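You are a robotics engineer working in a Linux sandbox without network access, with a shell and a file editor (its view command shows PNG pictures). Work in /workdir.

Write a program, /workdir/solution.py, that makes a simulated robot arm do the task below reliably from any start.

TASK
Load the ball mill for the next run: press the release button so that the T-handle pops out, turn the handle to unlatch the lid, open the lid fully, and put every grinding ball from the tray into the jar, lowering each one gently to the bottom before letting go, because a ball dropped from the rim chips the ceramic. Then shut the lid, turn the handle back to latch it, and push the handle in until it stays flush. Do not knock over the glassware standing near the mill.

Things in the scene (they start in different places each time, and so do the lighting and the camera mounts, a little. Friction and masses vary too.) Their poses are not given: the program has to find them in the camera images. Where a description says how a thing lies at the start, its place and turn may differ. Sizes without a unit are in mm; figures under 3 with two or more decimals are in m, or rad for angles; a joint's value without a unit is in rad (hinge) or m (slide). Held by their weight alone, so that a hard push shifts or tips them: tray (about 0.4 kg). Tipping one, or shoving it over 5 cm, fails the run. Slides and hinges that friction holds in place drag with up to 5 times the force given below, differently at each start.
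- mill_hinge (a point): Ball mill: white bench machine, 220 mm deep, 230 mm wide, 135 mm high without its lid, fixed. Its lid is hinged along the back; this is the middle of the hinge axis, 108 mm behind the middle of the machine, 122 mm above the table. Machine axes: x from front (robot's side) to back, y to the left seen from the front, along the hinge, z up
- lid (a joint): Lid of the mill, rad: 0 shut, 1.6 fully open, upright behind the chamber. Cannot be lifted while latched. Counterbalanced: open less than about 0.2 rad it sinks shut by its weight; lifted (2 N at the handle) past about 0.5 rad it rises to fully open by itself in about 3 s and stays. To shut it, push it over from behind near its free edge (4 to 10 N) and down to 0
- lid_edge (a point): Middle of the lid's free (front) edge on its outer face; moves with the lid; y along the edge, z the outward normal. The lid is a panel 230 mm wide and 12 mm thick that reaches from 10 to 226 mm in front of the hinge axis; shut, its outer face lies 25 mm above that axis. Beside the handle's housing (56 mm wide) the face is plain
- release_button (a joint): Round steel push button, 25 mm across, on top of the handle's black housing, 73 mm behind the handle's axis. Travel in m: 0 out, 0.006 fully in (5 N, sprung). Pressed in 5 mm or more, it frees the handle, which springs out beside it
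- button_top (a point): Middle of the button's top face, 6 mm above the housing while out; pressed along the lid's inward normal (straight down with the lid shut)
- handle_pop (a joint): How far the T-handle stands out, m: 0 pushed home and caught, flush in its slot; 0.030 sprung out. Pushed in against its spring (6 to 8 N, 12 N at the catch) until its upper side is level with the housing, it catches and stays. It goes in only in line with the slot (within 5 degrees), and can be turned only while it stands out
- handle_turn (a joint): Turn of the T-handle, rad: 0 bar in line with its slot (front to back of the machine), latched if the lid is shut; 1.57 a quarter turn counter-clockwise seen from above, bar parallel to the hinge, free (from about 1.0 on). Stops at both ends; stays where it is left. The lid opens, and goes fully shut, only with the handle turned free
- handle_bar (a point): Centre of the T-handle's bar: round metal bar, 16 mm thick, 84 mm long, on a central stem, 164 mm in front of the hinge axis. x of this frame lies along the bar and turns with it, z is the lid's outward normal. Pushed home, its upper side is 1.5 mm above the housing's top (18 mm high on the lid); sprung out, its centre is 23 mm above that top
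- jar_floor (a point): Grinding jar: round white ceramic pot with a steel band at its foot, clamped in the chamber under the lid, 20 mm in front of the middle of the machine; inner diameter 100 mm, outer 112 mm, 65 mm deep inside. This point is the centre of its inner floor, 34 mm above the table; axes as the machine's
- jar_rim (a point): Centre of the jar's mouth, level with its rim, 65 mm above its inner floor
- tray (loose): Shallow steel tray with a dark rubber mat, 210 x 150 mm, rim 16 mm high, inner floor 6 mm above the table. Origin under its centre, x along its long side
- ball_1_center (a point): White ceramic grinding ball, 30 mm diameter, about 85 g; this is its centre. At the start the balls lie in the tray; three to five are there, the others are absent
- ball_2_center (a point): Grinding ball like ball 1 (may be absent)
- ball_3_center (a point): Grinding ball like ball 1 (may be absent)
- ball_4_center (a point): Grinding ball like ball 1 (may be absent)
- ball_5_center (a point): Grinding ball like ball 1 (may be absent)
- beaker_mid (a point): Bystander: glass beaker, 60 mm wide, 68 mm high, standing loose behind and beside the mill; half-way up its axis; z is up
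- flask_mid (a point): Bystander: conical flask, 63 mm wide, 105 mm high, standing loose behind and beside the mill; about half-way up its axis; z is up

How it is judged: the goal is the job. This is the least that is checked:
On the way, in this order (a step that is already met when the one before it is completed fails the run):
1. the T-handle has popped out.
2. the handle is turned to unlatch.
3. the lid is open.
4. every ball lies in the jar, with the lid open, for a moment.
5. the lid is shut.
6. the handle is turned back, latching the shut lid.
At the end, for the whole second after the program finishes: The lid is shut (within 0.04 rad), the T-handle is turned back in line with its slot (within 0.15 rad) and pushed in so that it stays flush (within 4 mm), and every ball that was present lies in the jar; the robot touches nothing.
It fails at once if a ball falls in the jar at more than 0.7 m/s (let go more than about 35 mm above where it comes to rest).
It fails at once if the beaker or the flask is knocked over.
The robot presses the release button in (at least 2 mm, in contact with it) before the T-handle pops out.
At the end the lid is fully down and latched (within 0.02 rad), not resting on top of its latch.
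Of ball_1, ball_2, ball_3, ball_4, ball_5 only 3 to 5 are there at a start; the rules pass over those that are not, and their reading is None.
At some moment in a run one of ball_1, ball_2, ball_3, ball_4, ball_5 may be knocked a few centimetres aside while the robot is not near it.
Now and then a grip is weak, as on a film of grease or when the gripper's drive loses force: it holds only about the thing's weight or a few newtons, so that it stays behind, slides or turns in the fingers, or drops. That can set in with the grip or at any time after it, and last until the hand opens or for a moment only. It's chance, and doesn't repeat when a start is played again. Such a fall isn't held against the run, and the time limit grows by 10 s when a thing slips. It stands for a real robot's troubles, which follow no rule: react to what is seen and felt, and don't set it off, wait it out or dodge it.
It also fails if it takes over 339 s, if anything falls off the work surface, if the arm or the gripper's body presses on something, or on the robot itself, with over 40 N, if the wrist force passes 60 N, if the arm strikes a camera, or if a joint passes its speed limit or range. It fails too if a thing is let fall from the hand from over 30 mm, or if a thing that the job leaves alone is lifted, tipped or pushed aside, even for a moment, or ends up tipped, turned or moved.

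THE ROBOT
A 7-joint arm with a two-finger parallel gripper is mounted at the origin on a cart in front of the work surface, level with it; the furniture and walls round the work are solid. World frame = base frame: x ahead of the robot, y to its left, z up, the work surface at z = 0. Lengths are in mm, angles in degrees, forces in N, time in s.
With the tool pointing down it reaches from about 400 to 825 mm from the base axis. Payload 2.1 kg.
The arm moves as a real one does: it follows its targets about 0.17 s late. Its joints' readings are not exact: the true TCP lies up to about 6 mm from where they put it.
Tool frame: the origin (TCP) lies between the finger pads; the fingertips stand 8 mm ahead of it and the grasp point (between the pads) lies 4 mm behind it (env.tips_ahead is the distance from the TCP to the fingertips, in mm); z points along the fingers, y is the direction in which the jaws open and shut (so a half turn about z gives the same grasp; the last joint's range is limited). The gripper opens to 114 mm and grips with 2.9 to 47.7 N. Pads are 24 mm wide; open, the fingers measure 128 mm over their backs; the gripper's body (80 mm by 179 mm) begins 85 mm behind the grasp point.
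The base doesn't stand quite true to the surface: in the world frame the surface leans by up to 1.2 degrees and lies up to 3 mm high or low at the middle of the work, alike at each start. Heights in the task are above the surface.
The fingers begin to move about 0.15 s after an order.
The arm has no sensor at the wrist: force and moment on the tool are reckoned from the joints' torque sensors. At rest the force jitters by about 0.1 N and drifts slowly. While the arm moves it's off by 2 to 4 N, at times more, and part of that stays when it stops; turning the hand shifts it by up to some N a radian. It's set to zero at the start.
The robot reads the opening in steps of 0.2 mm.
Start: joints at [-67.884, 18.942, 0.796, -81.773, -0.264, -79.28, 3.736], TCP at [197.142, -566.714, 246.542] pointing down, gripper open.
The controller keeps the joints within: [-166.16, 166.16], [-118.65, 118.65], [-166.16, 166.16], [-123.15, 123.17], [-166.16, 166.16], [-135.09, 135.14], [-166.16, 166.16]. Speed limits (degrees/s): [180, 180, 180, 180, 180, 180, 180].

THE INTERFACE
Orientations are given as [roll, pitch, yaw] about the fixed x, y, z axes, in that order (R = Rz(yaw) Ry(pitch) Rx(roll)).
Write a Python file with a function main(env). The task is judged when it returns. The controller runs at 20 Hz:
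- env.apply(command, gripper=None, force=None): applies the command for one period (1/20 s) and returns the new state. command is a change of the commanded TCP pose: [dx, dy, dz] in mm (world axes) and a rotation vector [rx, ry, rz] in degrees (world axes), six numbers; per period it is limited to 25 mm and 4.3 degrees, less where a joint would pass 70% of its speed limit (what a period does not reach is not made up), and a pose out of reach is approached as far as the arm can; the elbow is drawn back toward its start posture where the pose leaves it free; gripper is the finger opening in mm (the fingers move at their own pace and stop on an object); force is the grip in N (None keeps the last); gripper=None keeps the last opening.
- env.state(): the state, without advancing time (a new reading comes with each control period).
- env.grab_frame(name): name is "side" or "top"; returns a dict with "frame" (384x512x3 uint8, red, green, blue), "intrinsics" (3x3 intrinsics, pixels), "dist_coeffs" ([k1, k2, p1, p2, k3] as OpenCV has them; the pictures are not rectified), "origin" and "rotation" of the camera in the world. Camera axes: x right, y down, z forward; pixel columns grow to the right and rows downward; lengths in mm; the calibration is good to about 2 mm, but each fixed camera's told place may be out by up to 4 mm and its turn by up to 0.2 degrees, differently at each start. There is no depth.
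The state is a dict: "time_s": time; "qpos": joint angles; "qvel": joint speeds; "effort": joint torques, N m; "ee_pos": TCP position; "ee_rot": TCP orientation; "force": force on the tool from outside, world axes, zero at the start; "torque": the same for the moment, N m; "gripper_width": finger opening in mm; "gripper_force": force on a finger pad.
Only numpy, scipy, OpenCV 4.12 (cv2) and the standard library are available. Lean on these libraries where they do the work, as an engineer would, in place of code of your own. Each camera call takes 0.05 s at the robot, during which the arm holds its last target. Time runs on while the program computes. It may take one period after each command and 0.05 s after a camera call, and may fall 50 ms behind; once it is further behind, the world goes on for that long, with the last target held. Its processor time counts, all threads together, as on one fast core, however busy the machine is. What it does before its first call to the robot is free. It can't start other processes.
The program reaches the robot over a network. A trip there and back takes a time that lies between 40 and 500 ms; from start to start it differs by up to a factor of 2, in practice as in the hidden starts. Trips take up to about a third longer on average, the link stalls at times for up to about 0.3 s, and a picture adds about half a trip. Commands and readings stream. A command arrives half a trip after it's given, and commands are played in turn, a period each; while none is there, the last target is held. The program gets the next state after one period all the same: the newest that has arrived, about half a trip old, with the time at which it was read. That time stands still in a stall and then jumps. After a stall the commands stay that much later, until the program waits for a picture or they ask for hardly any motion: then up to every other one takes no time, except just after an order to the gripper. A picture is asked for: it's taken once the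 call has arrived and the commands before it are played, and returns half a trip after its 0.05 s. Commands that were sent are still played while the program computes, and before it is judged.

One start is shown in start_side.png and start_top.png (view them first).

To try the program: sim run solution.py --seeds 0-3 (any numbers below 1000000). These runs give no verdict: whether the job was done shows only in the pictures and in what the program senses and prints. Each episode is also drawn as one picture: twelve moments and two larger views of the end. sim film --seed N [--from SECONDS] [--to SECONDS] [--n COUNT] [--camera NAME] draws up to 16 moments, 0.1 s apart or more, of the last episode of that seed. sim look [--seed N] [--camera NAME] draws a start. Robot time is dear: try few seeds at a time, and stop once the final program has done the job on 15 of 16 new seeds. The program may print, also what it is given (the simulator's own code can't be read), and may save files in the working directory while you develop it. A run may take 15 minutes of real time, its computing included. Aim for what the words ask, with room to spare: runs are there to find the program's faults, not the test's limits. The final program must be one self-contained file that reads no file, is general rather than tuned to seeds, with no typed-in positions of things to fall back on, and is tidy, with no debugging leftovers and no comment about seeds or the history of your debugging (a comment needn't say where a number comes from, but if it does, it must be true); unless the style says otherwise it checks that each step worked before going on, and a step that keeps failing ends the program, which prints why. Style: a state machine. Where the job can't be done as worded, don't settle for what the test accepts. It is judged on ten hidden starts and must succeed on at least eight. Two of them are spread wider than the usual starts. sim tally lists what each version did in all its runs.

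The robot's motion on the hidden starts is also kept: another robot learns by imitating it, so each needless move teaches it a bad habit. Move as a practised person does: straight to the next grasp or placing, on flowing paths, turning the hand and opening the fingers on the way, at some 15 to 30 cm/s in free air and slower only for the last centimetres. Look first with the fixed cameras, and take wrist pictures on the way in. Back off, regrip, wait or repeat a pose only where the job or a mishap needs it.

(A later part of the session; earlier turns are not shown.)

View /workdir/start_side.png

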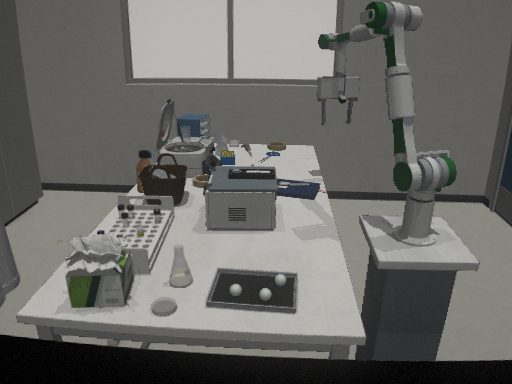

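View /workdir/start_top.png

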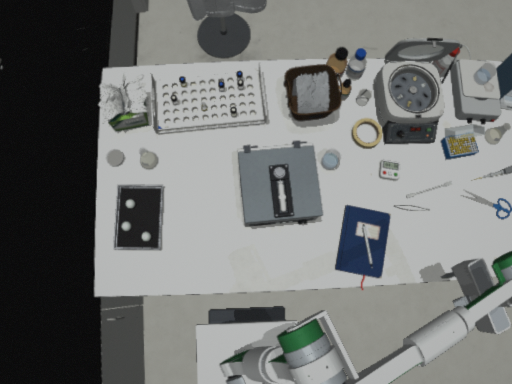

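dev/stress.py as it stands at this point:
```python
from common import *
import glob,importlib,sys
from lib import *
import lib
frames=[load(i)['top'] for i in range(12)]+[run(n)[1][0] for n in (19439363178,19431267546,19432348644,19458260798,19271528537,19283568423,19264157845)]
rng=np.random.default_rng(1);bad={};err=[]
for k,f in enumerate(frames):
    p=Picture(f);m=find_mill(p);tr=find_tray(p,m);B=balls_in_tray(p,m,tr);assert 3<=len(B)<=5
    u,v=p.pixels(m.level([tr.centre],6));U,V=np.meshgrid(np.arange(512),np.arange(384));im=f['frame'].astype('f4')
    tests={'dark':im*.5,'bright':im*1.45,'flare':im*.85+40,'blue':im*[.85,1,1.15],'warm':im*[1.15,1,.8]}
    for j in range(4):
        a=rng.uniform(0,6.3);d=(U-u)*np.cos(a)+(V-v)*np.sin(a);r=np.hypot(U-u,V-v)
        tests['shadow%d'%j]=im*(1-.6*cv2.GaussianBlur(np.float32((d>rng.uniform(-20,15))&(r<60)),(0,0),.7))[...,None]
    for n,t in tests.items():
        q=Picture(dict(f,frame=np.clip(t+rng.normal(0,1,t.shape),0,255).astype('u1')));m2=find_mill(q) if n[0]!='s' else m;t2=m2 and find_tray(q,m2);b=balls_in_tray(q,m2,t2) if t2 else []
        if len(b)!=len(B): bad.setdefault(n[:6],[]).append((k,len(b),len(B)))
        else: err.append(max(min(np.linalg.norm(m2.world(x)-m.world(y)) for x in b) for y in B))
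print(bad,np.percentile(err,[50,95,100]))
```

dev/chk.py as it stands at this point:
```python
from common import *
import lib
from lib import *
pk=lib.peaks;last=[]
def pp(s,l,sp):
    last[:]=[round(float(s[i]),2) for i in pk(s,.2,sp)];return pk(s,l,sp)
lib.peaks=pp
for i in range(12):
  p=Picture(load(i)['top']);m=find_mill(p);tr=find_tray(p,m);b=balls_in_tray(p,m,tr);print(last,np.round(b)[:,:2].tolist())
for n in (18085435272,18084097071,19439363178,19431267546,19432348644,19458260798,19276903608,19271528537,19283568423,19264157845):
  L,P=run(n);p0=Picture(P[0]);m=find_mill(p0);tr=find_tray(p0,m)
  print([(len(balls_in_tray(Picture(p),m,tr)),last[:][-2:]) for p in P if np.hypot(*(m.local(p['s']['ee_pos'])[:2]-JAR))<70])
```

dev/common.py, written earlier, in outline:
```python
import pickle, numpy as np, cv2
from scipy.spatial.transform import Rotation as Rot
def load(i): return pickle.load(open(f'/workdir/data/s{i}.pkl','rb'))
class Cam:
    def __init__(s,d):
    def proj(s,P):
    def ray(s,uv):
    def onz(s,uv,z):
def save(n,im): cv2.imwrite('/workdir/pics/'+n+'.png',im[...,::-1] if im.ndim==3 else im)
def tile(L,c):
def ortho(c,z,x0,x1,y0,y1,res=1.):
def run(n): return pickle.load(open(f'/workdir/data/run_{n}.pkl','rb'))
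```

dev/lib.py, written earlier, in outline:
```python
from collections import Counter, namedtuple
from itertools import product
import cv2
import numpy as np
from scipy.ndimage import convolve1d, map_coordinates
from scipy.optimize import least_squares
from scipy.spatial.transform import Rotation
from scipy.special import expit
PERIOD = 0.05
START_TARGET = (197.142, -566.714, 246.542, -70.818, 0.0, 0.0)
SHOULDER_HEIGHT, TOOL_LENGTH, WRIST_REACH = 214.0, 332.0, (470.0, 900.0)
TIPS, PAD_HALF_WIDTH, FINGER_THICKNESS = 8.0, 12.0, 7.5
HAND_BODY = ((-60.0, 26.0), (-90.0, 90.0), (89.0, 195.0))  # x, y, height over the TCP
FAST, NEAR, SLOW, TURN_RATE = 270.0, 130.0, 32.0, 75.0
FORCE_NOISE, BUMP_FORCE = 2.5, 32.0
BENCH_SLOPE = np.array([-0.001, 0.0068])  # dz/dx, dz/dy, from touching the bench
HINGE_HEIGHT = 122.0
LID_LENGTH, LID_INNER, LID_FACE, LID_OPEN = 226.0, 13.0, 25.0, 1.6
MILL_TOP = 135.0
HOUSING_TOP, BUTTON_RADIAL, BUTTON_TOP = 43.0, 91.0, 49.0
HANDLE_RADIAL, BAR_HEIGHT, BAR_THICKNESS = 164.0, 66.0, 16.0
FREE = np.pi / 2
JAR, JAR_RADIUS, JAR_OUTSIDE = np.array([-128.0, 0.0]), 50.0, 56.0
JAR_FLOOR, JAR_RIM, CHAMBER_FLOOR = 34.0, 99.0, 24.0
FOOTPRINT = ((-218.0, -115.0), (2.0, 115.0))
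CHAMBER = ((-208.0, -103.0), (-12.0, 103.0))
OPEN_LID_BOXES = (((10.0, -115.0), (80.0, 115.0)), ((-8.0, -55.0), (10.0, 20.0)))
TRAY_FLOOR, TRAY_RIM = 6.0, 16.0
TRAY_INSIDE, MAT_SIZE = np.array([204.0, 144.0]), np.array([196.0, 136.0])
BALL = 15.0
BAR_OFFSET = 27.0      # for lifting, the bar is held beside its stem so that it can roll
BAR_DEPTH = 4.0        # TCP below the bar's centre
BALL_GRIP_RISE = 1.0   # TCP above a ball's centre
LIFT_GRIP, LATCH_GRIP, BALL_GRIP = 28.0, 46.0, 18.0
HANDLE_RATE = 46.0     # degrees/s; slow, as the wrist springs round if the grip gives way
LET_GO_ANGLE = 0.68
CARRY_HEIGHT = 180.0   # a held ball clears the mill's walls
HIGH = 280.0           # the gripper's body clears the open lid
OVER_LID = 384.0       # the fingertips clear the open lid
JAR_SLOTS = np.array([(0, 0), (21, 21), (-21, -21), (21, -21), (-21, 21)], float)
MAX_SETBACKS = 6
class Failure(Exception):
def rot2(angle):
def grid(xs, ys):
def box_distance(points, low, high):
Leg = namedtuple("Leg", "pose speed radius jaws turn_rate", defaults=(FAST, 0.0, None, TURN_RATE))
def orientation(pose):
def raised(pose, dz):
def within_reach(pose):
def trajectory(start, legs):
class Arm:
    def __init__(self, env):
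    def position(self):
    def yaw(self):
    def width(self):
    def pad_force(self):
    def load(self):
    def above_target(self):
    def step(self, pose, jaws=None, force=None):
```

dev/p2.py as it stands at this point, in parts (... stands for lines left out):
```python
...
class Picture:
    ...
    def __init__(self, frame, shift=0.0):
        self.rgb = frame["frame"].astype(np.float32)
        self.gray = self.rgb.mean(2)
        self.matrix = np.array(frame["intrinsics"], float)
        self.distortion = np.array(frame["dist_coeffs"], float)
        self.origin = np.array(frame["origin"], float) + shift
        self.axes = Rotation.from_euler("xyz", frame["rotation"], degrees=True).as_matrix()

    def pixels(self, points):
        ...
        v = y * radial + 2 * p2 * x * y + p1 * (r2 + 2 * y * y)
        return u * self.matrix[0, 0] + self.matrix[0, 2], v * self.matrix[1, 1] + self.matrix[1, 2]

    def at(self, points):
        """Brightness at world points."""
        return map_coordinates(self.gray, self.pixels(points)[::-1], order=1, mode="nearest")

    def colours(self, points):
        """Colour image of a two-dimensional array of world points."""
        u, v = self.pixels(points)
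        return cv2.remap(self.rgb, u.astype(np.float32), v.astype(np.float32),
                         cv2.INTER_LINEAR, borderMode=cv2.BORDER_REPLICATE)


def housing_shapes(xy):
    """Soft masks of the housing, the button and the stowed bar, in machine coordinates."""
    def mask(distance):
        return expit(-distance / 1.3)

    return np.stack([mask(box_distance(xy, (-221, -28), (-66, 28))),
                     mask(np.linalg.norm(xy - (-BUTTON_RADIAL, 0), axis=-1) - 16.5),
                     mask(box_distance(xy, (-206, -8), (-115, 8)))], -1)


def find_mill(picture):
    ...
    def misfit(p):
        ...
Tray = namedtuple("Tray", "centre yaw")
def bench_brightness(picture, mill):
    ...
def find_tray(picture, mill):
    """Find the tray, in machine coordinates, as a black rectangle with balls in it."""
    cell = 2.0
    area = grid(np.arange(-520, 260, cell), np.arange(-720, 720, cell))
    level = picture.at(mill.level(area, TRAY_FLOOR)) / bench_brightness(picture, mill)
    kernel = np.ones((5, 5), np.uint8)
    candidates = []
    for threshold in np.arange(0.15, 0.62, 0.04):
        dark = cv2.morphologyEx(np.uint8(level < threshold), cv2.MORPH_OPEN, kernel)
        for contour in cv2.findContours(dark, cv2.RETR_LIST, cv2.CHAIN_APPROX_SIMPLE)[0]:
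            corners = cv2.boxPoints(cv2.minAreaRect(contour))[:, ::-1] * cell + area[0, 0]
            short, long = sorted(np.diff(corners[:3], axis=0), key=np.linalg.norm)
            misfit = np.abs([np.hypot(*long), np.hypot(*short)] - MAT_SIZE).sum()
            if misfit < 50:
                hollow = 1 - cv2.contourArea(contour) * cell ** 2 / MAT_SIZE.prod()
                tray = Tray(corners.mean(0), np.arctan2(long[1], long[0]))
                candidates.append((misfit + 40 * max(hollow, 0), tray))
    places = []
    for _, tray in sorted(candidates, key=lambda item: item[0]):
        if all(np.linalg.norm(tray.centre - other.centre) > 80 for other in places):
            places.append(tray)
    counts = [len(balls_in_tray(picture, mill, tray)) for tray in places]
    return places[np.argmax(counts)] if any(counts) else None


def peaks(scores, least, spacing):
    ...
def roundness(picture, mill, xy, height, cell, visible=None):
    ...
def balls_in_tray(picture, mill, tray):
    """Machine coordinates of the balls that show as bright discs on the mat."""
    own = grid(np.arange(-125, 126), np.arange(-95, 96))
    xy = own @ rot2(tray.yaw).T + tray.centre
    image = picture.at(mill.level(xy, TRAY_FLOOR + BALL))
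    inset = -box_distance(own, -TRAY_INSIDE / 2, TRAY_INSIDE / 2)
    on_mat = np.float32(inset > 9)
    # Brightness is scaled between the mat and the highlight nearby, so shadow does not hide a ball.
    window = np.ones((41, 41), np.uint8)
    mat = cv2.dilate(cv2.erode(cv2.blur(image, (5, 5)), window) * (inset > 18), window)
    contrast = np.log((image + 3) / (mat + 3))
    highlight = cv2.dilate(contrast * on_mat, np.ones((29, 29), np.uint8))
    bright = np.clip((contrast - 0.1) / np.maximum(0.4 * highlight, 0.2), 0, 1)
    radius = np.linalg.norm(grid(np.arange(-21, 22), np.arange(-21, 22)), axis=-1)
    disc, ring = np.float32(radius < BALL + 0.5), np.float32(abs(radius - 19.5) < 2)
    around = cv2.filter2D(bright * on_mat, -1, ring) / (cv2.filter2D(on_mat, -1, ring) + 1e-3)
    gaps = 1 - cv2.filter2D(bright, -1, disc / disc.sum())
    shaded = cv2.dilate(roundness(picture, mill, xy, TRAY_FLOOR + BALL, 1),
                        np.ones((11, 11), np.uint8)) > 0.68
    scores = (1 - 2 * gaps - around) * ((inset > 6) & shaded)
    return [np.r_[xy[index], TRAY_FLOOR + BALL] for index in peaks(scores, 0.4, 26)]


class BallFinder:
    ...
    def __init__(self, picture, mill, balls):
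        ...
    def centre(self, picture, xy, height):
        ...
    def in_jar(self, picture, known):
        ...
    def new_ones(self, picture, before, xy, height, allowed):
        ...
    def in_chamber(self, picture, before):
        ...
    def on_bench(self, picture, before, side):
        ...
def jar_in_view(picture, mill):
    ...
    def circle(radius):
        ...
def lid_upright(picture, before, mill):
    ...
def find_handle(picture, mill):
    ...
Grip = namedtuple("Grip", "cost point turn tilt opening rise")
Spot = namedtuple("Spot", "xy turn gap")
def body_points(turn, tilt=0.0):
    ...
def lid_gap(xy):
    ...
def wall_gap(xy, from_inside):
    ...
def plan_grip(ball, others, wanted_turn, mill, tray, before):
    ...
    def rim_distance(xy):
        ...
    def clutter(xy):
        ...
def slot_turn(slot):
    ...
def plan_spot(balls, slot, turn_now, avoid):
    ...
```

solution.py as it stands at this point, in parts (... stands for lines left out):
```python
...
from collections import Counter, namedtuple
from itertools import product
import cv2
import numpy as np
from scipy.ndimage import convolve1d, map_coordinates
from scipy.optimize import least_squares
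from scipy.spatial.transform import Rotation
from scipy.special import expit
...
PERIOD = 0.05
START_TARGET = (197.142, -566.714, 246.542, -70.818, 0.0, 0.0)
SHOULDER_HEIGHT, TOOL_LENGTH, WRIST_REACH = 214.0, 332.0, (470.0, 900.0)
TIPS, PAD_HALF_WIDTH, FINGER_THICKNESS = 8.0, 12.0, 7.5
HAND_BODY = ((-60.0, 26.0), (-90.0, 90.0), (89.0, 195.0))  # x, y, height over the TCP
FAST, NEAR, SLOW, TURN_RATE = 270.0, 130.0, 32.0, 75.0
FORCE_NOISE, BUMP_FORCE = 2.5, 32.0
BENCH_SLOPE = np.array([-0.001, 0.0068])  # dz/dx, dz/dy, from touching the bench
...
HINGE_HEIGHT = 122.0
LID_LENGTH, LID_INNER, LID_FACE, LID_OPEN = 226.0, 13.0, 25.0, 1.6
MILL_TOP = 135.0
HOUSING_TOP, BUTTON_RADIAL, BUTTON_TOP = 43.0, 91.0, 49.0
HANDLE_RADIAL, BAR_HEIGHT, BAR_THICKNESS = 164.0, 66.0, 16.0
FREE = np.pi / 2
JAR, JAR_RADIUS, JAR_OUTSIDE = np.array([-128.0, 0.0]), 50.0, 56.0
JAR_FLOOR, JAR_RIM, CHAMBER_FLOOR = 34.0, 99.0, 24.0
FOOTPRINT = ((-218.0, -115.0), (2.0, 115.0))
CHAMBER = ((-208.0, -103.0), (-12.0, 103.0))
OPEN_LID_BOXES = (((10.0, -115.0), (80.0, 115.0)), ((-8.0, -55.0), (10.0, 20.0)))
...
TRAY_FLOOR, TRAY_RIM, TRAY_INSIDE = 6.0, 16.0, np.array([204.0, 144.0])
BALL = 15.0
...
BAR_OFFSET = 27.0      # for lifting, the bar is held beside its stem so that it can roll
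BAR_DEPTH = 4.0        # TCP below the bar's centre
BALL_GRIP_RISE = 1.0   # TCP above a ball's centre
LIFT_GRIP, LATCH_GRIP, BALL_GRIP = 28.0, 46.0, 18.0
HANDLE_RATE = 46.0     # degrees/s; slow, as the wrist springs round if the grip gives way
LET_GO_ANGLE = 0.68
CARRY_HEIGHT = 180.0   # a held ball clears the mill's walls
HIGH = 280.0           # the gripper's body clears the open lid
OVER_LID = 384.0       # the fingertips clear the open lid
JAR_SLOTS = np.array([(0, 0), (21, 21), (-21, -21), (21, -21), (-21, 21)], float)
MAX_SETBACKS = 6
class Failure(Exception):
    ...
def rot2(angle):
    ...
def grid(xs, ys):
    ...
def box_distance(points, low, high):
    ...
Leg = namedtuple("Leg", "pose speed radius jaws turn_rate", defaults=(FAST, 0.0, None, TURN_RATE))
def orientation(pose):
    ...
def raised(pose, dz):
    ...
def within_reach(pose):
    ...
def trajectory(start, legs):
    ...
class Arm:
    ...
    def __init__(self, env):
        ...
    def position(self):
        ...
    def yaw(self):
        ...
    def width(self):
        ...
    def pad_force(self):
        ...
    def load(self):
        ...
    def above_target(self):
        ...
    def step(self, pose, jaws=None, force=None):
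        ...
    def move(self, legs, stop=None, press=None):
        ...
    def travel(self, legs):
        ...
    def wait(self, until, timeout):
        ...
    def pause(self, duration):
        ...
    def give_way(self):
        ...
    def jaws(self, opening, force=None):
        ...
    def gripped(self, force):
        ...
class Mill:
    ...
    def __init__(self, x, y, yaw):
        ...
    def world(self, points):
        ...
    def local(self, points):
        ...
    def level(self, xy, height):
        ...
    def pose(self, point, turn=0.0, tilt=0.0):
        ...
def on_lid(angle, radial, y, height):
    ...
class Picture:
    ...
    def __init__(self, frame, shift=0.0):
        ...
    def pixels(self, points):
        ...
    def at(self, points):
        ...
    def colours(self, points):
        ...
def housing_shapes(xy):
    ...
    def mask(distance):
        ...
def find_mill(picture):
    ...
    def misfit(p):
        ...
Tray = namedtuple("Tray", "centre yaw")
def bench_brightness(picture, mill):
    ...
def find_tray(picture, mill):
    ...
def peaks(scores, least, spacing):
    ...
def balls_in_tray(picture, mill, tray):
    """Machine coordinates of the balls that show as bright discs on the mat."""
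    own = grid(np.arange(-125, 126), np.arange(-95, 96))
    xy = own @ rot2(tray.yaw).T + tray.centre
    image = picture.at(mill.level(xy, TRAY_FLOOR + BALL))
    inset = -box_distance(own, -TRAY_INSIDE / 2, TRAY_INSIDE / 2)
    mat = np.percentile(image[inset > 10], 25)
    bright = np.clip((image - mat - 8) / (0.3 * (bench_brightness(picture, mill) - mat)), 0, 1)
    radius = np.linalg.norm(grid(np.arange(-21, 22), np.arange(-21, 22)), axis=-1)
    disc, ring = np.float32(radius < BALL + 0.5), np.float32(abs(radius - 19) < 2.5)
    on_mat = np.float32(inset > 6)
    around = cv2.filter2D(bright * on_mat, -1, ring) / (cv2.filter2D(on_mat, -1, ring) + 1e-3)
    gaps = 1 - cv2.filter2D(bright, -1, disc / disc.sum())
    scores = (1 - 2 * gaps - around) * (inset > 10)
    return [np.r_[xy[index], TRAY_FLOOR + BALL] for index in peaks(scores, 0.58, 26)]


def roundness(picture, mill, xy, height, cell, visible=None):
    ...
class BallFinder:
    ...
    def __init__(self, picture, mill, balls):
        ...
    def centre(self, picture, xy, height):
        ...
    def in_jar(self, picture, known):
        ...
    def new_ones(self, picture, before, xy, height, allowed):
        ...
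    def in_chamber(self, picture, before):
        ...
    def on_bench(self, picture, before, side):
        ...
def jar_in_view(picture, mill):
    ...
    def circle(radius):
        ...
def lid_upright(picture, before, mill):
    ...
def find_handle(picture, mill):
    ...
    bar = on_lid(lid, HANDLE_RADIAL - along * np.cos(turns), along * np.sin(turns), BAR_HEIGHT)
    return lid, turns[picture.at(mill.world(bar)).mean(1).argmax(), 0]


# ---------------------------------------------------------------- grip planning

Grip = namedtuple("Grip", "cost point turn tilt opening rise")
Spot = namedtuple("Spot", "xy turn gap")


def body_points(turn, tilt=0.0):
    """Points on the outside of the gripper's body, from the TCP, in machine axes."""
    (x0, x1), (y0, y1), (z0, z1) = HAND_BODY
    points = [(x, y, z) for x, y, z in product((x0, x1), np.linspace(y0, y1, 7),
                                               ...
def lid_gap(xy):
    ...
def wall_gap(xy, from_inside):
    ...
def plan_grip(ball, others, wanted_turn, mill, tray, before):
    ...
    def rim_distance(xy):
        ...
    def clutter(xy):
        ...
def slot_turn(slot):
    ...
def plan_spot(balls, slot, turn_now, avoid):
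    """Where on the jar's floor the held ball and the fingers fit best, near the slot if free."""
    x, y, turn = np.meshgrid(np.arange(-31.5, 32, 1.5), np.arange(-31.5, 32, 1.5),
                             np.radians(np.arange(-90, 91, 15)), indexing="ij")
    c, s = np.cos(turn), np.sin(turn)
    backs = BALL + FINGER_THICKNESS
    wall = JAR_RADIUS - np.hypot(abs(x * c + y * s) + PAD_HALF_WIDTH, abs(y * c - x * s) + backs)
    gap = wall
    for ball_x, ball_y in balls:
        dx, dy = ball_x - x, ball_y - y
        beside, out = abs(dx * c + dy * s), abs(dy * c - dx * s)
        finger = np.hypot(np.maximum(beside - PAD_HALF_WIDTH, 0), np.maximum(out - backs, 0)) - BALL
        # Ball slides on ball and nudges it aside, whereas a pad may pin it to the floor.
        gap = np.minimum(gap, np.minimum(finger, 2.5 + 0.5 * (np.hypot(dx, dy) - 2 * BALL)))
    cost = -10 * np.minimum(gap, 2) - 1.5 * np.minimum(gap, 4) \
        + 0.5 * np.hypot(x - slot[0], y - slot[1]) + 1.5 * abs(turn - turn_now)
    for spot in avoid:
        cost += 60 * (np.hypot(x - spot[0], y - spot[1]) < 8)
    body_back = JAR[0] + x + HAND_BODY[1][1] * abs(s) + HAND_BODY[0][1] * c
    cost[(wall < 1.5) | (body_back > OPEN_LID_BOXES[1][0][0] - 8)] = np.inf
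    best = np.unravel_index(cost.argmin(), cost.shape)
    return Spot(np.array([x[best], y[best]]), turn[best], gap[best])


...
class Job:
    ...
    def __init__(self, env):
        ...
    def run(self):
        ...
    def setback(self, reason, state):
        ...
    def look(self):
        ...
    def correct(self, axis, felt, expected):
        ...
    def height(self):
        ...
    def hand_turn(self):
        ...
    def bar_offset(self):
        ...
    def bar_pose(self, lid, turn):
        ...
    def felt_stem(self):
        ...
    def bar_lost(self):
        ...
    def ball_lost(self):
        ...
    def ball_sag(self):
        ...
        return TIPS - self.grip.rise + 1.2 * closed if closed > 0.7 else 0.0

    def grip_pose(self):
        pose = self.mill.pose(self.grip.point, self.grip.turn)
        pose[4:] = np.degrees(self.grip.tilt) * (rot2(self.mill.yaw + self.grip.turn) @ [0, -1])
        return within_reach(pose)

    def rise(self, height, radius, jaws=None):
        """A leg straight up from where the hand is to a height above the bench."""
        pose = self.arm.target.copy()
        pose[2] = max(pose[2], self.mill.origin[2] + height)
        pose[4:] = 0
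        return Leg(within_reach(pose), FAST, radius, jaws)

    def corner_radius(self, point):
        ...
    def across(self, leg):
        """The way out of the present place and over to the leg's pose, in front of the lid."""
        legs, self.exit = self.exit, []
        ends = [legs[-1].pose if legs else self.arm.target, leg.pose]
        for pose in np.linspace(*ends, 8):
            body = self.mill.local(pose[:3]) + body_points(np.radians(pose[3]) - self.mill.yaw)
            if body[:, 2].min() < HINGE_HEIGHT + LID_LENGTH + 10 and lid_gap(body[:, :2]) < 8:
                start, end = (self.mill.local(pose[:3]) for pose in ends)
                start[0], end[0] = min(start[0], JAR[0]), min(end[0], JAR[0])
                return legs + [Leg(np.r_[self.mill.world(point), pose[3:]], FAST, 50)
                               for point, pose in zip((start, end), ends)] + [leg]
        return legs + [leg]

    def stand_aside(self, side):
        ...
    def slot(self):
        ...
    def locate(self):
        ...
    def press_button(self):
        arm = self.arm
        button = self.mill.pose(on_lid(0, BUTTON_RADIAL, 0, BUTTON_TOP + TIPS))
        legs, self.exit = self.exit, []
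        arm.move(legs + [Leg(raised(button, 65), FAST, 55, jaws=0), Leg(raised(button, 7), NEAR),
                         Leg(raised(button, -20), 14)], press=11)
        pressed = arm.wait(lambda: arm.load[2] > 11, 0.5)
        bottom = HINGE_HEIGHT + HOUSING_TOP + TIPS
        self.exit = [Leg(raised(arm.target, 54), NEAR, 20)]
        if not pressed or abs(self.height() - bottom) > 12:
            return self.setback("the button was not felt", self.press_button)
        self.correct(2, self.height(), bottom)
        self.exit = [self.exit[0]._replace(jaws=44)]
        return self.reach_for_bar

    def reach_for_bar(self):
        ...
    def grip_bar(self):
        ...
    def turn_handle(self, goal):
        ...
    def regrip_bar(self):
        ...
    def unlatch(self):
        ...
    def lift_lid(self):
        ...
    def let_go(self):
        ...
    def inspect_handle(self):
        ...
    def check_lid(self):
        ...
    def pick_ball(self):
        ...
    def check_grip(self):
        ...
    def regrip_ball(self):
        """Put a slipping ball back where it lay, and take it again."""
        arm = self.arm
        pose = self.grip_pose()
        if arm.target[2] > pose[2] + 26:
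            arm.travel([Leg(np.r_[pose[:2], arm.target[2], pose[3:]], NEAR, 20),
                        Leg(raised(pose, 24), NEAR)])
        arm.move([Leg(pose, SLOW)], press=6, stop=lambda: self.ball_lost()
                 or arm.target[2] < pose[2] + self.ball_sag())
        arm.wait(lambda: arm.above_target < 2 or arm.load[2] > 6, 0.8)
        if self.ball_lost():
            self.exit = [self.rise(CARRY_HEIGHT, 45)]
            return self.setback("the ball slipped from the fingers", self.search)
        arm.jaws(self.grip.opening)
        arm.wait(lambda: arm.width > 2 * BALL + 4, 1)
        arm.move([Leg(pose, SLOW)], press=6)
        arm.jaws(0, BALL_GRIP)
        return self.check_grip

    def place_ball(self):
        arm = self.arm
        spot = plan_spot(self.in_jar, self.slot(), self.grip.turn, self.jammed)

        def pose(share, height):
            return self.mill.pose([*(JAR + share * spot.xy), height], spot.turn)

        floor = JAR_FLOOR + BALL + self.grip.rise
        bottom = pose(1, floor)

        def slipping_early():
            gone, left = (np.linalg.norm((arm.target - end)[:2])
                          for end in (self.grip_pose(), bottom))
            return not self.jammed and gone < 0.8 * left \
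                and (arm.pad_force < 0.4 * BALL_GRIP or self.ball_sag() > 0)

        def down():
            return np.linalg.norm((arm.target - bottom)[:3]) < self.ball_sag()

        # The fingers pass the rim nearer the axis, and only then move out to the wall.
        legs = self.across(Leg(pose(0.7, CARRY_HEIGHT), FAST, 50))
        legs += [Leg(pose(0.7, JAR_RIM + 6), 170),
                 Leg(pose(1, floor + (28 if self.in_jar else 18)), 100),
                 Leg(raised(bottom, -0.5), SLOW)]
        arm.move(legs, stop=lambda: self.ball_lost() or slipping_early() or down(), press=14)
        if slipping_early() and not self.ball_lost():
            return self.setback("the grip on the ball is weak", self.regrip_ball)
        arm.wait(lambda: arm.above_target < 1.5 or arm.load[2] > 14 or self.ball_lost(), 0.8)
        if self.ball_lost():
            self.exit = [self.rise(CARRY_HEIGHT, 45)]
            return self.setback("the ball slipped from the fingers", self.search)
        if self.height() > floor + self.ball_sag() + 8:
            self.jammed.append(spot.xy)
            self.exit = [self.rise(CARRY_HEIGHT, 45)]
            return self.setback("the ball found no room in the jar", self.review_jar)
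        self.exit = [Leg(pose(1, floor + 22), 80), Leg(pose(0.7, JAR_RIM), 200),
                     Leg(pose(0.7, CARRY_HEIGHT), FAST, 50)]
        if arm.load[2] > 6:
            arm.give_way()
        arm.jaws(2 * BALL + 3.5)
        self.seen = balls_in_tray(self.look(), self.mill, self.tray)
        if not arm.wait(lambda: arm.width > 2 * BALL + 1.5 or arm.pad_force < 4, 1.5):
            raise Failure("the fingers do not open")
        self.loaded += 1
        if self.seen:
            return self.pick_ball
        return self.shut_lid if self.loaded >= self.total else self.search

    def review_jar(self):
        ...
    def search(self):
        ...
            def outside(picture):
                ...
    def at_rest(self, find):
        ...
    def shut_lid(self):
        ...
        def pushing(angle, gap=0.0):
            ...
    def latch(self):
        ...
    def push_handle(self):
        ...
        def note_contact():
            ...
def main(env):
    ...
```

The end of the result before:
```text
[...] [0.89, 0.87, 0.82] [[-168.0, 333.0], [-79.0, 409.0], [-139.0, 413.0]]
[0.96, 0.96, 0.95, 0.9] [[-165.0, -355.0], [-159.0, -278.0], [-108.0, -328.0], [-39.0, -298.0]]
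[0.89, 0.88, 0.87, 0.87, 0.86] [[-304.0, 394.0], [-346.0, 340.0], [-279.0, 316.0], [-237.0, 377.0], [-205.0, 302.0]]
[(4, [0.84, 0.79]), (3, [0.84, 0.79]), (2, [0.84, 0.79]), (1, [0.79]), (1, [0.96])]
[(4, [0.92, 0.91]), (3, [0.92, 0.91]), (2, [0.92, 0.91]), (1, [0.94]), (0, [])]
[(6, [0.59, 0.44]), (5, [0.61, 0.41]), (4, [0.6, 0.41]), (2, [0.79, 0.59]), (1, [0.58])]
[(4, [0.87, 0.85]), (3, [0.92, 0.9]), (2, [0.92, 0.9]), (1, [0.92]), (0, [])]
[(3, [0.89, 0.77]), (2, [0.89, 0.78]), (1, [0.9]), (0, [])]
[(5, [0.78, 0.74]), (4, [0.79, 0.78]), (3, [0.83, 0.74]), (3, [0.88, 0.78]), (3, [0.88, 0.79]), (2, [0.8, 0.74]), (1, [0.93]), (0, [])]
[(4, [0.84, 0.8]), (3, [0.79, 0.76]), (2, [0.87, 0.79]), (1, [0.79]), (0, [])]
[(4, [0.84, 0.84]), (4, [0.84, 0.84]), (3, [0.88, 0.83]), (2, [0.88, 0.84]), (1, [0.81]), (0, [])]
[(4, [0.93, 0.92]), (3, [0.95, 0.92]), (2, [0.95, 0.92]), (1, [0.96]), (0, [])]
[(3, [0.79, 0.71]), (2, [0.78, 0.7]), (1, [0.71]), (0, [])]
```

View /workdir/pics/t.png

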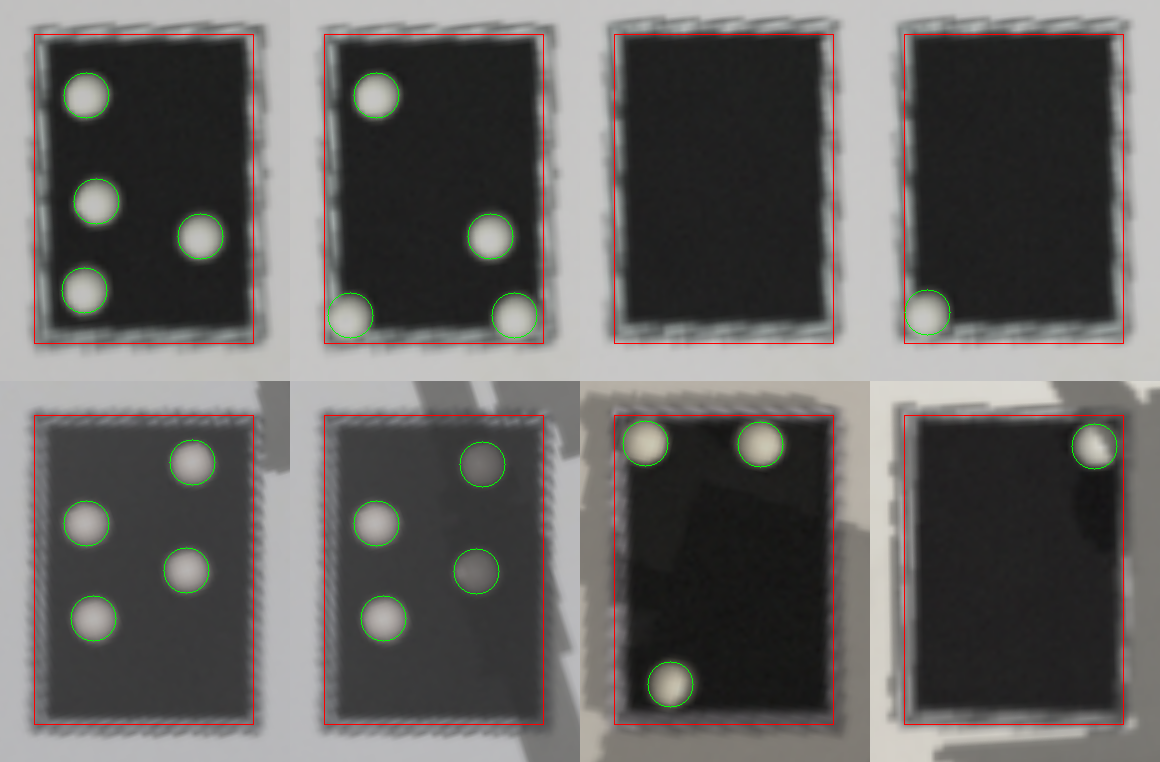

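```bash
cd /workdir/dev; python3 - <<'E'
s=open('p2.py').read()
s=s.replace("((inset > 6) & shaded)","((inset > 8) & shaded)").replace("peaks(scores, 0.4, 26)","peaks(scores, 0.6, 26)").replace("> 0.68\n","> 0.72\n")
s=s.replace('''            if misfit < 50:
                hollow = 1 - cv2.contourArea(contour) * cell ** 2 / MAT_SIZE.prod()
                tray = Tray(corners.mean(0), np.arctan2(long[1], long[0]))
                candidates.append((misfit + 40 * max(hollow, 0), tray))
''','''            if misfit < 50:
                tray = Tray(corners.mean(0), np.arctan2(long[1], long[0]))
                cells = ((inner @ rot2(tray.yaw).T + tray.centre - area[0, 0]) / cell).T
                cover = map_coordinates(dark, cells, order=0).mean()
                if cover > 0.65:
                    candidates.append((misfit - 40 * cover, tray))
''').replace('''    candidates = []
''','''    inner = grid(np.arange(-90, 91, 6), np.arange(-60, 61, 6)).reshape(-1, 2)
    candidates = []
''')
a=s.index("    def colours");b=s.index("def housing_shapes")
open('colours.txt','w').write(s[a:b]);s=s[:a].rstrip()+"\n\n\n"+s[b:]
s=s.replace('''        self.rgb = frame["frame"].astype(np.float32)
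        self.gray = self.rgb.mean(2)
''','''        self.gray = frame["frame"].astype(np.float32).mean(2)
''')
open('p2.py','w').write(s)
E
cat p1.py p2.py > lib.py; python3 stress.py; python3 chk.py; python3 - <<'E'
from common import *
from lib import *
# pictures with the arm over or near the tray must give no extra balls
for n in (18996013973,19187271089,19439363178,19458260798,19271528537,18747667769):
  L,P=run(n);p0=Picture(P[0]);m=find_mill(p0);tr=find_tray(p0,m);print([len(balls_in_tray(Picture(p),m,tr)) for p in P])
E
```

```text
{'shadow': [(2, 4, 5), (8, 2, 3), (10, 3, 4), (12, 3, 4), (13, 3, 4), (13, 3, 4), (15, 4, 5), (17, 4, 5), (17, 4, 5)], 'bright': [(8, 1, 3), (18, 2, 4)]} [0.9 1.8 3. ]
[0.92, 0.91, 0.91, 0.8] [[-141.0, -358.0], [-191.0, -307.0], [-205.0, -383.0], [-65.0, -351.0]]
[0.94, 0.94, 0.89, 0.84] [[-345.0, -235.0], [-278.0, -283.0], [-412.0, -274.0], [-289.0, -354.0]]
[0.92, 0.89, 0.88, 0.85, 0.79] [[-141.0, -300.0], [-68.0, -289.0], [-117.0, -222.0], [-53.0, -225.0], [-0.0, -279.0]]
[0.95, 0.92, 0.9, 0.88, 0.85] [[-182.0, -386.0], [-113.0, -386.0], [-144.0, -324.0], [-78.0, -320.0], [-37.0, -387.0]]
[0.95, 0.93, 0.89, 0.87] [[-107.0, -286.0], [-108.0, -358.0], [-163.0, -389.0], [-41.0, -334.0]]
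[0.95, 0.9, 0.9] [[-226.0, 195.0], [-163.0, 202.0], [-213.0, 270.0]]
[0.96, 0.96, 0.96, 0.95, 0.93] [[-207.0, 339.0], [-283.0, 335.0], [-317.0, 279.0], [-242.0, 266.0], [-166.0, 270.0]]
[0.93, 0.9, 0.88, 0.87] [[-169.0, -381.0], [-103.0, -381.0], [-38.0, -376.0], [-70.0, -314.0]]
[0.91, 0.91, 0.89] [[-273.0, 392.0], [-307.0, 332.0], [-243.0, 323.0]]
[0.89, 0.87, 0.82] [[-168.0, 333.0], [-79.0, 409.0], [-139.0, 413.0]]
[0.96, 0.96, 0.95, 0.9] [[-165.0, -355.0], [-159.0, -278.0], [-108.0, -328.0], [-39.0, -298.0]]
[0.89, 0.88, 0.87, 0.86, 0.86] [[-304.0, 394.0], [-347.0, 340.0], [-279.0, 315.0], [-237.0, 378.0], [-206.0, 302.0]]
[(4, [0.84, 0.79]), (3, [0.84, 0.79]), (2, [0.84, 0.79]), (1, [0.79]), (1, [0.96])]
[(4, [0.93, 0.92]), (3, [0.93, 0.92]), (2, [0.93, 0.92]), (1, [0.95]), (0, [])]
[(4, [0.82, 0.79]), (3, [0.83, 0.8]), (2, [0.79, 0.25]), (1, [0.79]), (0, [])]
[(4, [0.87, 0.85]), (3, [0.92, 0.9]), (2, [0.92, 0.9]), (1, [0.92]), (0, [])]
[(3, [0.89, 0.77]), (2, [0.89, 0.78]), (1, [0.9]), (0, [])]
[(5, [0.78, 0.74]), (4, [0.79, 0.78]), (3, [0.83, 0.74]), (3, [0.88, 0.78]), (3, [0.88, 0.79]), (2, [0.8, 0.74]), (1, [0.93]), (0, [])]
[(4, [0.85, 0.8]), (3, [0.79, 0.76]), (2, [0.87, 0.79]), (1, [0.79]), (0, [])]
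[(4, [0.84, 0.84]), (4, [0.84, 0.84]), (3, [0.88, 0.83]), (2, [0.89, 0.84]), (1, [0.8]), (0, [])]
[(4, [0.94, 0.92]), (3, [0.95, 0.92]), (2, [0.95, 0.92]), (1, [0.96]), (0, [])]
[(3, [0.79, 0.71]), (2, [0.78, 0.7]), (1, [0.71]), (0, [])]
[3, 3, 1, 3, 3, 2, 2, 2, 1, 1, 0, 0, 0, 0, 0, 0, 0, 0, 0, 0, 0, 0, 0]
[3, 1, 2, 2, 1, 1, 0, 0, 0, 0, 0, 0, 0, 0]
[4, 4, 0, 3, 2, 2, 1, 1, 0, 0]
[5, 5, 1, 4, 1, 3, 1, 3, 3, 1, 2, 1, 1, 0, 0]
[4, 2, 4, 4, 2, 3, 1, 2, 0, 1, 0, 0]
[5, 0, 4, 0, 3, 2, 2, 1, 1, 0, 0]
```

```bash
cd /workdir/dev; python3 - <<'E'
s=open('p2.py').read()
a=s.index("    shaded = cv2.dilate");b=s.index("    return [np.r_[xy[index], TRAY_FLOOR + BALL]")
s=s[:a]+'''    shading = cv2.dilate(roundness(picture, mill, xy, TRAY_FLOOR + BALL, 1),
                         np.ones((13, 13), np.uint8))
    scores = (1 - 2 * gaps - around + shading) / 2 * (inset > 8)
'''+s[b:].replace("peaks(scores, 0.6, 26)","peaks(scores, 0.69, 26)")
open('p2.py','w').write(s)
E
cat p1.py p2.py > lib.py; python3 stress.py; sed -i 's/pk(s,.2,sp)/pk(s,.45,sp)/' chk.py; python3 chk.py;  python3 - <<'E'
from common import *
import lib
from lib import *
pk=lib.peaks;S=[]
def pp(s,l,sp):
    S.extend([round(float(s[i]),2) for i in pk(s,.45,sp)]);return pk(s,l,sp)
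for n in (18996013973,19187271089,19439363178,19458260798,19271528537,18747667769):
  lib.peaks=pk;L,P=run(n);p0=Picture(P[0]);m=find_mill(p0);tr=find_tray(p0,m);lib.peaks=pp;print([len(balls_in_tray(Picture(p),m,tr)) for p in P])
print(np.histogram(S,np.arange(.45,1.01,.05)))
E
```

```text
{'shadow': [(2, 4, 5), (13, 3, 4), (13, 3, 4), (17, 4, 5), (17, 4, 5)]} [0.9 2.  2.9]
[0.95, 0.95, 0.95, 0.9] [[-141.0, -358.0], [-191.0, -307.0], [-205.0, -383.0], [-65.0, -351.0]]
[0.96, 0.96, 0.94, 0.91] [[-345.0, -235.0], [-278.0, -283.0], [-412.0, -274.0], [-289.0, -354.0]]
[0.95, 0.94, 0.93, 0.92, 0.89] [[-141.0, -300.0], [-68.0, -289.0], [-117.0, -222.0], [-53.0, -225.0], [-0.0, -279.0]]
[0.97, 0.96, 0.95, 0.94, 0.92] [[-182.0, -386.0], [-113.0, -386.0], [-144.0, -324.0], [-78.0, -320.0], [-37.0, -387.0]]
[0.96, 0.95, 0.93, 0.92] [[-107.0, -286.0], [-108.0, -358.0], [-41.0, -334.0], [-163.0, -389.0]]
[0.95, 0.93, 0.93] [[-226.0, 195.0], [-163.0, 202.0], [-213.0, 270.0]]
[0.96, 0.96, 0.96, 0.95, 0.95] [[-207.0, 339.0], [-283.0, 335.0], [-317.0, 279.0], [-242.0, 266.0], [-166.0, 270.0]]
[0.96, 0.94, 0.93, 0.93] [[-169.0, -381.0], [-103.0, -381.0], [-38.0, -376.0], [-70.0, -314.0]]
[0.92, 0.92, 0.92] [[-273.0, 392.0], [-307.0, 332.0], [-243.0, 323.0]]
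[0.93, 0.92, 0.9] [[-168.0, 333.0], [-79.0, 409.0], [-139.0, 413.0]]
[0.97, 0.97, 0.97, 0.95] [[-165.0, -355.0], [-159.0, -278.0], [-108.0, -328.0], [-39.0, -298.0]]
[0.93, 0.93, 0.93, 0.92, 0.92] [[-304.0, 394.0], [-347.0, 340.0], [-279.0, 315.0], [-237.0, 378.0], [-206.0, 302.0]]
[(4, [0.91, 0.89]), (3, [0.91, 0.89]), (2, [0.91, 0.89]), (1, [0.89]), (1, [0.95])]
[(4, [0.95, 0.94]), (3, [0.95, 0.94]), (2, [0.95, 0.94]), (1, [0.95]), (0, [])]
[(4, [0.62, 0.51]), (3, [0.62, 0.46]), (2, [0.61, 0.49]), (1, [0.89, 0.61]), (0, [0.61, 0.46])]
[(4, [0.91, 0.89]), (3, [0.95, 0.95]), (2, [0.95, 0.95]), (1, [0.95]), (0, [])]
[(3, [0.94, 0.87]), (2, [0.94, 0.88]), (1, [0.94]), (0, [])]
[(5, [0.86, 0.86]), (4, [0.88, 0.88]), (3, [0.9, 0.86]), (3, [0.87, 0.53]), (3, [0.88, 0.52]), (2, [0.89, 0.86]), (1, [0.96]), (0, [0.49])]
[(4, [0.91, 0.9]), (3, [0.89, 0.88]), (2, [0.89, 0.86]), (1, [0.89, 0.46]), (0, [])]
[(4, [0.91, 0.9]), (4, [0.91, 0.9]), (3, [0.93, 0.89]), (2, [0.93, 0.9]), (1, [0.88]), (0, [])]
[(4, [0.96, 0.95]), (3, [0.97, 0.96]), (2, [0.97, 0.95]), (1, [0.97]), (0, [])]
[(3, [0.89, 0.85]), (2, [0.89, 0.84]), (1, [0.85]), (0, [])]
[3, 3, 1, 3, 3, 2, 2, 2, 1, 1, 0, 0, 0, 0, 0, 0, 0, 0, 0, 0, 0, 0, 0]
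[3, 1, 2, 2, 1, 1, 0, 0, 0, 0, 0, 0, 0, 0]
[4, 4, 0, 3, 2, 2, 1, 1, 0, 0]
[5, 5, 2, 4, 1, 3, 1, 3, 3, 1, 2, 1, 1, 0, 0]
[4, 2, 4, 4, 2, 3, 1, 2, 0, 1, 0, 0]
[5, 0, 4, 1, 3, 2, 2, 1, 1, 0, 0]
(array([26, 25, 14, 23,  7,  2,  2,  2, 33, 78,  5]), array([0.5, 0.5, 0.6, 0.6, 0.6, 0.7, 0.8, 0.8, 0.8, 0.9, 0.9, 1. ]))
```

```bash
cd /workdir/dev; python3 - <<'E'
def edit(f,*pairs):
    s=open(f).read()
    for a,b in pairs:
        assert s.count(a)>=1,a
        s=s.replace(a,b)
    open(f,'w').write(s)
edit('p2.py',('peaks(scores, 0.69, 26)','peaks(scores, 0.72, 26)'),('that show as bright discs on the mat','that show as bright, ball-shaded discs on the mat'),('"xy turn gap"','"xy turn"'),(', turn[best], gap[best])',', turn[best])'))
edit('p3.py',
('legs, self.exit = self.exit, []','legs = self.leave()'),
('''    def rise(self, height, radius, jaws=None):''','''    def leave(self):
        """The legs that take the hand out of where the last state left it."""
        legs, self.exit = self.exit, []
        return legs

    def rise(self, height, radius):'''),('FAST, radius, jaws)','FAST, radius)'),
('''        self.exit = [Leg(raised(arm.target, 54), NEAR, 20)]
        if not pressed or abs(self.height() - bottom) > 12:
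''','''        back_up = Leg(raised(arm.target, 54), NEAR, 20)
        if not pressed or abs(self.height() - bottom) > 12:
            self.exit = [back_up]
'''),('[self.exit[0]._replace(jaws=44)]','[back_up._replace(jaws=44)]'),
('''        if self.ball_lost():
            self.exit = [self.rise(CARRY_HEIGHT, 45)]
            return self.setback("the ball slipped from the fingers", self.search)
        if self.height() > floor''','''        if self.ball_lost():
            if self.height() < JAR_RIM and np.linalg.norm((arm.position - bottom[:3])[:2]) < BALL:
                self.loaded += 1
            self.exit = [self.rise(CARRY_HEIGHT, 45)]
            return self.setback("the ball slipped from the fingers", self.search)
        if self.height() > floor'''),
('raised(bottom, -0.5)','raised(bottom, -0.8)'))
E
cat p1.py p2.py p3.py > ../solution.py; cd ..; awk 'length>100' solution.py; python3 - <<'E'
import re,ast
s=open('/workdir/solution.py').read()
for n in set(re.findall(r'\b[A-Z][A-Z_]{2,}\b',s))|set(re.findall(r'def (\w+)',s)):
    if len(re.findall(r'\b'+n+r'\b',s))<2: print('once',n)
E
sed -n '1,/^class Failure/p' solution.py; sim run solution.py --seeds 100-103 | grep -v ' s  [a-z_]*$'; sim run solution.py --seeds 104-107 | grep -v ' s  [a-z_]*$'
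```

```text
once MORPH_OPEN
once main
once RETR_LIST
once CHAIN_APPROX_SIMPLE
once TM_CCOEFF_NORMED
"""Load a ball mill: unlatch and open it, put the balls in the jar, shut and latch it.

Lengths are in mm and forces in N. Angles are in rad, except in hand poses, which are
[x, y, z, yaw, tilt about x, tilt about y] with the angles in degrees.
The top camera finds things; touching the button and gripping the handle then tie its
picture to the arm's own coordinates.
"""
from collections import Counter, namedtuple
from itertools import product

import cv2
import numpy as np
from scipy.ndimage import convolve1d, map_coordinates
from scipy.optimize import least_squares
from scipy.spatial.transform import Rotation
from scipy.special import expit

# Robot
PERIOD = 0.05
START_TARGET = (197.142, -566.714, 246.542, -70.818, 0.0, 0.0)
SHOULDER_HEIGHT, TOOL_LENGTH, WRIST_REACH = 214.0, 332.0, (470.0, 900.0)
TIPS, PAD_HALF_WIDTH, FINGER_THICKNESS = 8.0, 12.0, 7.5
HAND_BODY = ((-60.0, 26.0), (-90.0, 90.0), (89.0, 195.0))  # x, y, height over the TCP
FAST, NEAR, SLOW, TURN_RATE = 270.0, 130.0, 32.0, 75.0
FORCE_NOISE, BUMP_FORCE = 2.5, 32.0
BENCH_SLOPE = np.array([-0.001, 0.0068])  # dz/dx, dz/dy, from touching the bench

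# Mill, measured from the middle of its hinge; heights on the lid are for the shut lid
HINGE_HEIGHT = 122.0
LID_LENGTH, LID_INNER, LID_FACE, LID_OPEN = 226.0, 13.0, 25.0, 1.6
MILL_TOP = 135.0
HOUSING_TOP, BUTTON_RADIAL, BUTTON_TOP = 43.0, 91.0, 49.0
HANDLE_RADIAL, BAR_HEIGHT, BAR_THICKNESS = 164.0, 66.0, 16.0
FREE = np.pi / 2
JAR, JAR_RADIUS, JAR_OUTSIDE = np.array([-128.0, 0.0]), 50.0, 56.0
JAR_FLOOR, JAR_RIM, CHAMBER_FLOOR = 34.0, 99.0, 24.0
FOOTPRINT = ((-218.0, -115.0), (2.0, 115.0))
CHAMBER = ((-208.0, -103.0), (-12.0, 103.0))
OPEN_LID_BOXES = (((10.0, -115.0), (80.0, 115.0)), ((-8.0, -55.0), (10.0, 20.0)))

# Tray and balls
TRAY_FLOOR, TRAY_RIM = 6.0, 16.0
TRAY_INSIDE, MAT_SIZE = np.array([204.0, 144.0]), np.array([196.0, 136.0])
BALL = 15.0

# How the job is done
BAR_OFFSET = 27.0      # for lifting, the bar is held beside its stem so that it can roll
BAR_DEPTH = 4.0        # TCP below the bar's centre
BALL_GRIP_RISE = 1.0   # TCP above a ball's centre
LIFT_GRIP, LATCH_GRIP, BALL_GRIP = 28.0, 46.0, 18.0
HANDLE_RATE = 46.0     # degrees/s; slow, as the wrist springs round if the grip gives way
LET_GO_ANGLE = 0.68
CARRY_HEIGHT = 180.0   # a held ball clears the mill's walls
HIGH = 280.0           # the gripper's body clears the open lid
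OVER_LID = 384.0       # the fingertips clear the open lid
JAR_SLOTS = np.array([(0, 0), (21, 21), (-21, -21), (21, -21), (-21, 21)], float)
MAX_SETBACKS = 6


class Failure(Exception):
seed 100: ran (60.28 s, 0.17 s of it while the program computed)
  peaks (forces smoothed over 0.04 s; joint_speed as a share of its limit): {'wrist_N': 20.97, 'joint_speed': 0.53}
  printed:
              4 balls
    done: the mill is loaded, shut and latched
seed 101: ran (62.37 s, 0.19 s of it while the program computed)
  peaks (forces smoothed over 0.04 s; joint_speed as a share of its limit): {'wrist_N': 19.78, 'joint_speed': 0.42}
  printed:
              4 balls
    done: the mill is loaded, shut and latched
seed 102: ran (75.88 s, 0.18 s of it while the program computed)
  peaks (forces smoothed over 0.04 s; joint_speed as a share of its limit): {'wrist_N': 19.73, 'joint_speed': 0.44}
  printed:
              5 balls
              setback: the grip on the ball is weak
    done: the mill is loaded, shut and latched
seed 103: ran (56.36 s, 0.15 s of it while the program computed)
  peaks (forces smoothed over 0.04 s; joint_speed as a share of its limit): {'wrist_N': 24.96, 'joint_speed': 0.58}
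  printed:
              3 balls
    done: the mill is loaded, shut and latched
seed 100 drawn, picture: /workdir/pics/film_33_100.png
seed 101 drawn, picture: /workdir/pics/film_33_101.png
seed 102 drawn, picture: /workdir/pics/film_33_102.png
seed 103 drawn, picture: /workdir/pics/film_33_103.png
4 run
seed 104: ran (54.65 s, 0.15 s of it while the program computed)
  peaks (forces smoothed over 0.04 s; joint_speed as a share of its limit): {'wrist_N': 19.72, 'joint_speed': 0.53}
  printed:
              3 balls
    done: the mill is loaded, shut and latched
seed 105: ran (56.78 s, 0.16 s of it while the program computed)
  peaks (forces smoothed over 0.04 s; joint_speed as a share of its limit): {'wrist_N': 21.53, 'joint_speed': 0.39}
  printed:
              3 balls
    done: the mill is loaded, shut and latched
seed 106: ran (79.28 s, 0.16 s of it while the program computed)
  peaks (forces smoothed over 0.04 s; joint_speed as a share of its limit): {'wrist_N': 21.77, 'joint_speed': 0.75}
  printed:
              5 balls
              setback: the fingers missed the ball
    done: the mill is loaded, shut and latched
seed 107: ran (57.08 s, 0.15 s of it while the program computed)
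  peaks (forces smoothed over 0.04 s; joint_speed as a share of its limit): {'wrist_N': 21.95, 'joint_speed': 0.43}
  printed:
              3 balls
    done: the mill is loaded, shut and latched
seed 104 drawn, picture: /workdir/pics/film_37_104.png
seed 105 drawn, picture: /workdir/pics/film_37_105.png
seed 106 drawn, picture: /workdir/pics/film_37_106.png
seed 107 drawn, picture: /workdir/pics/film_37_107.png
4 run
```

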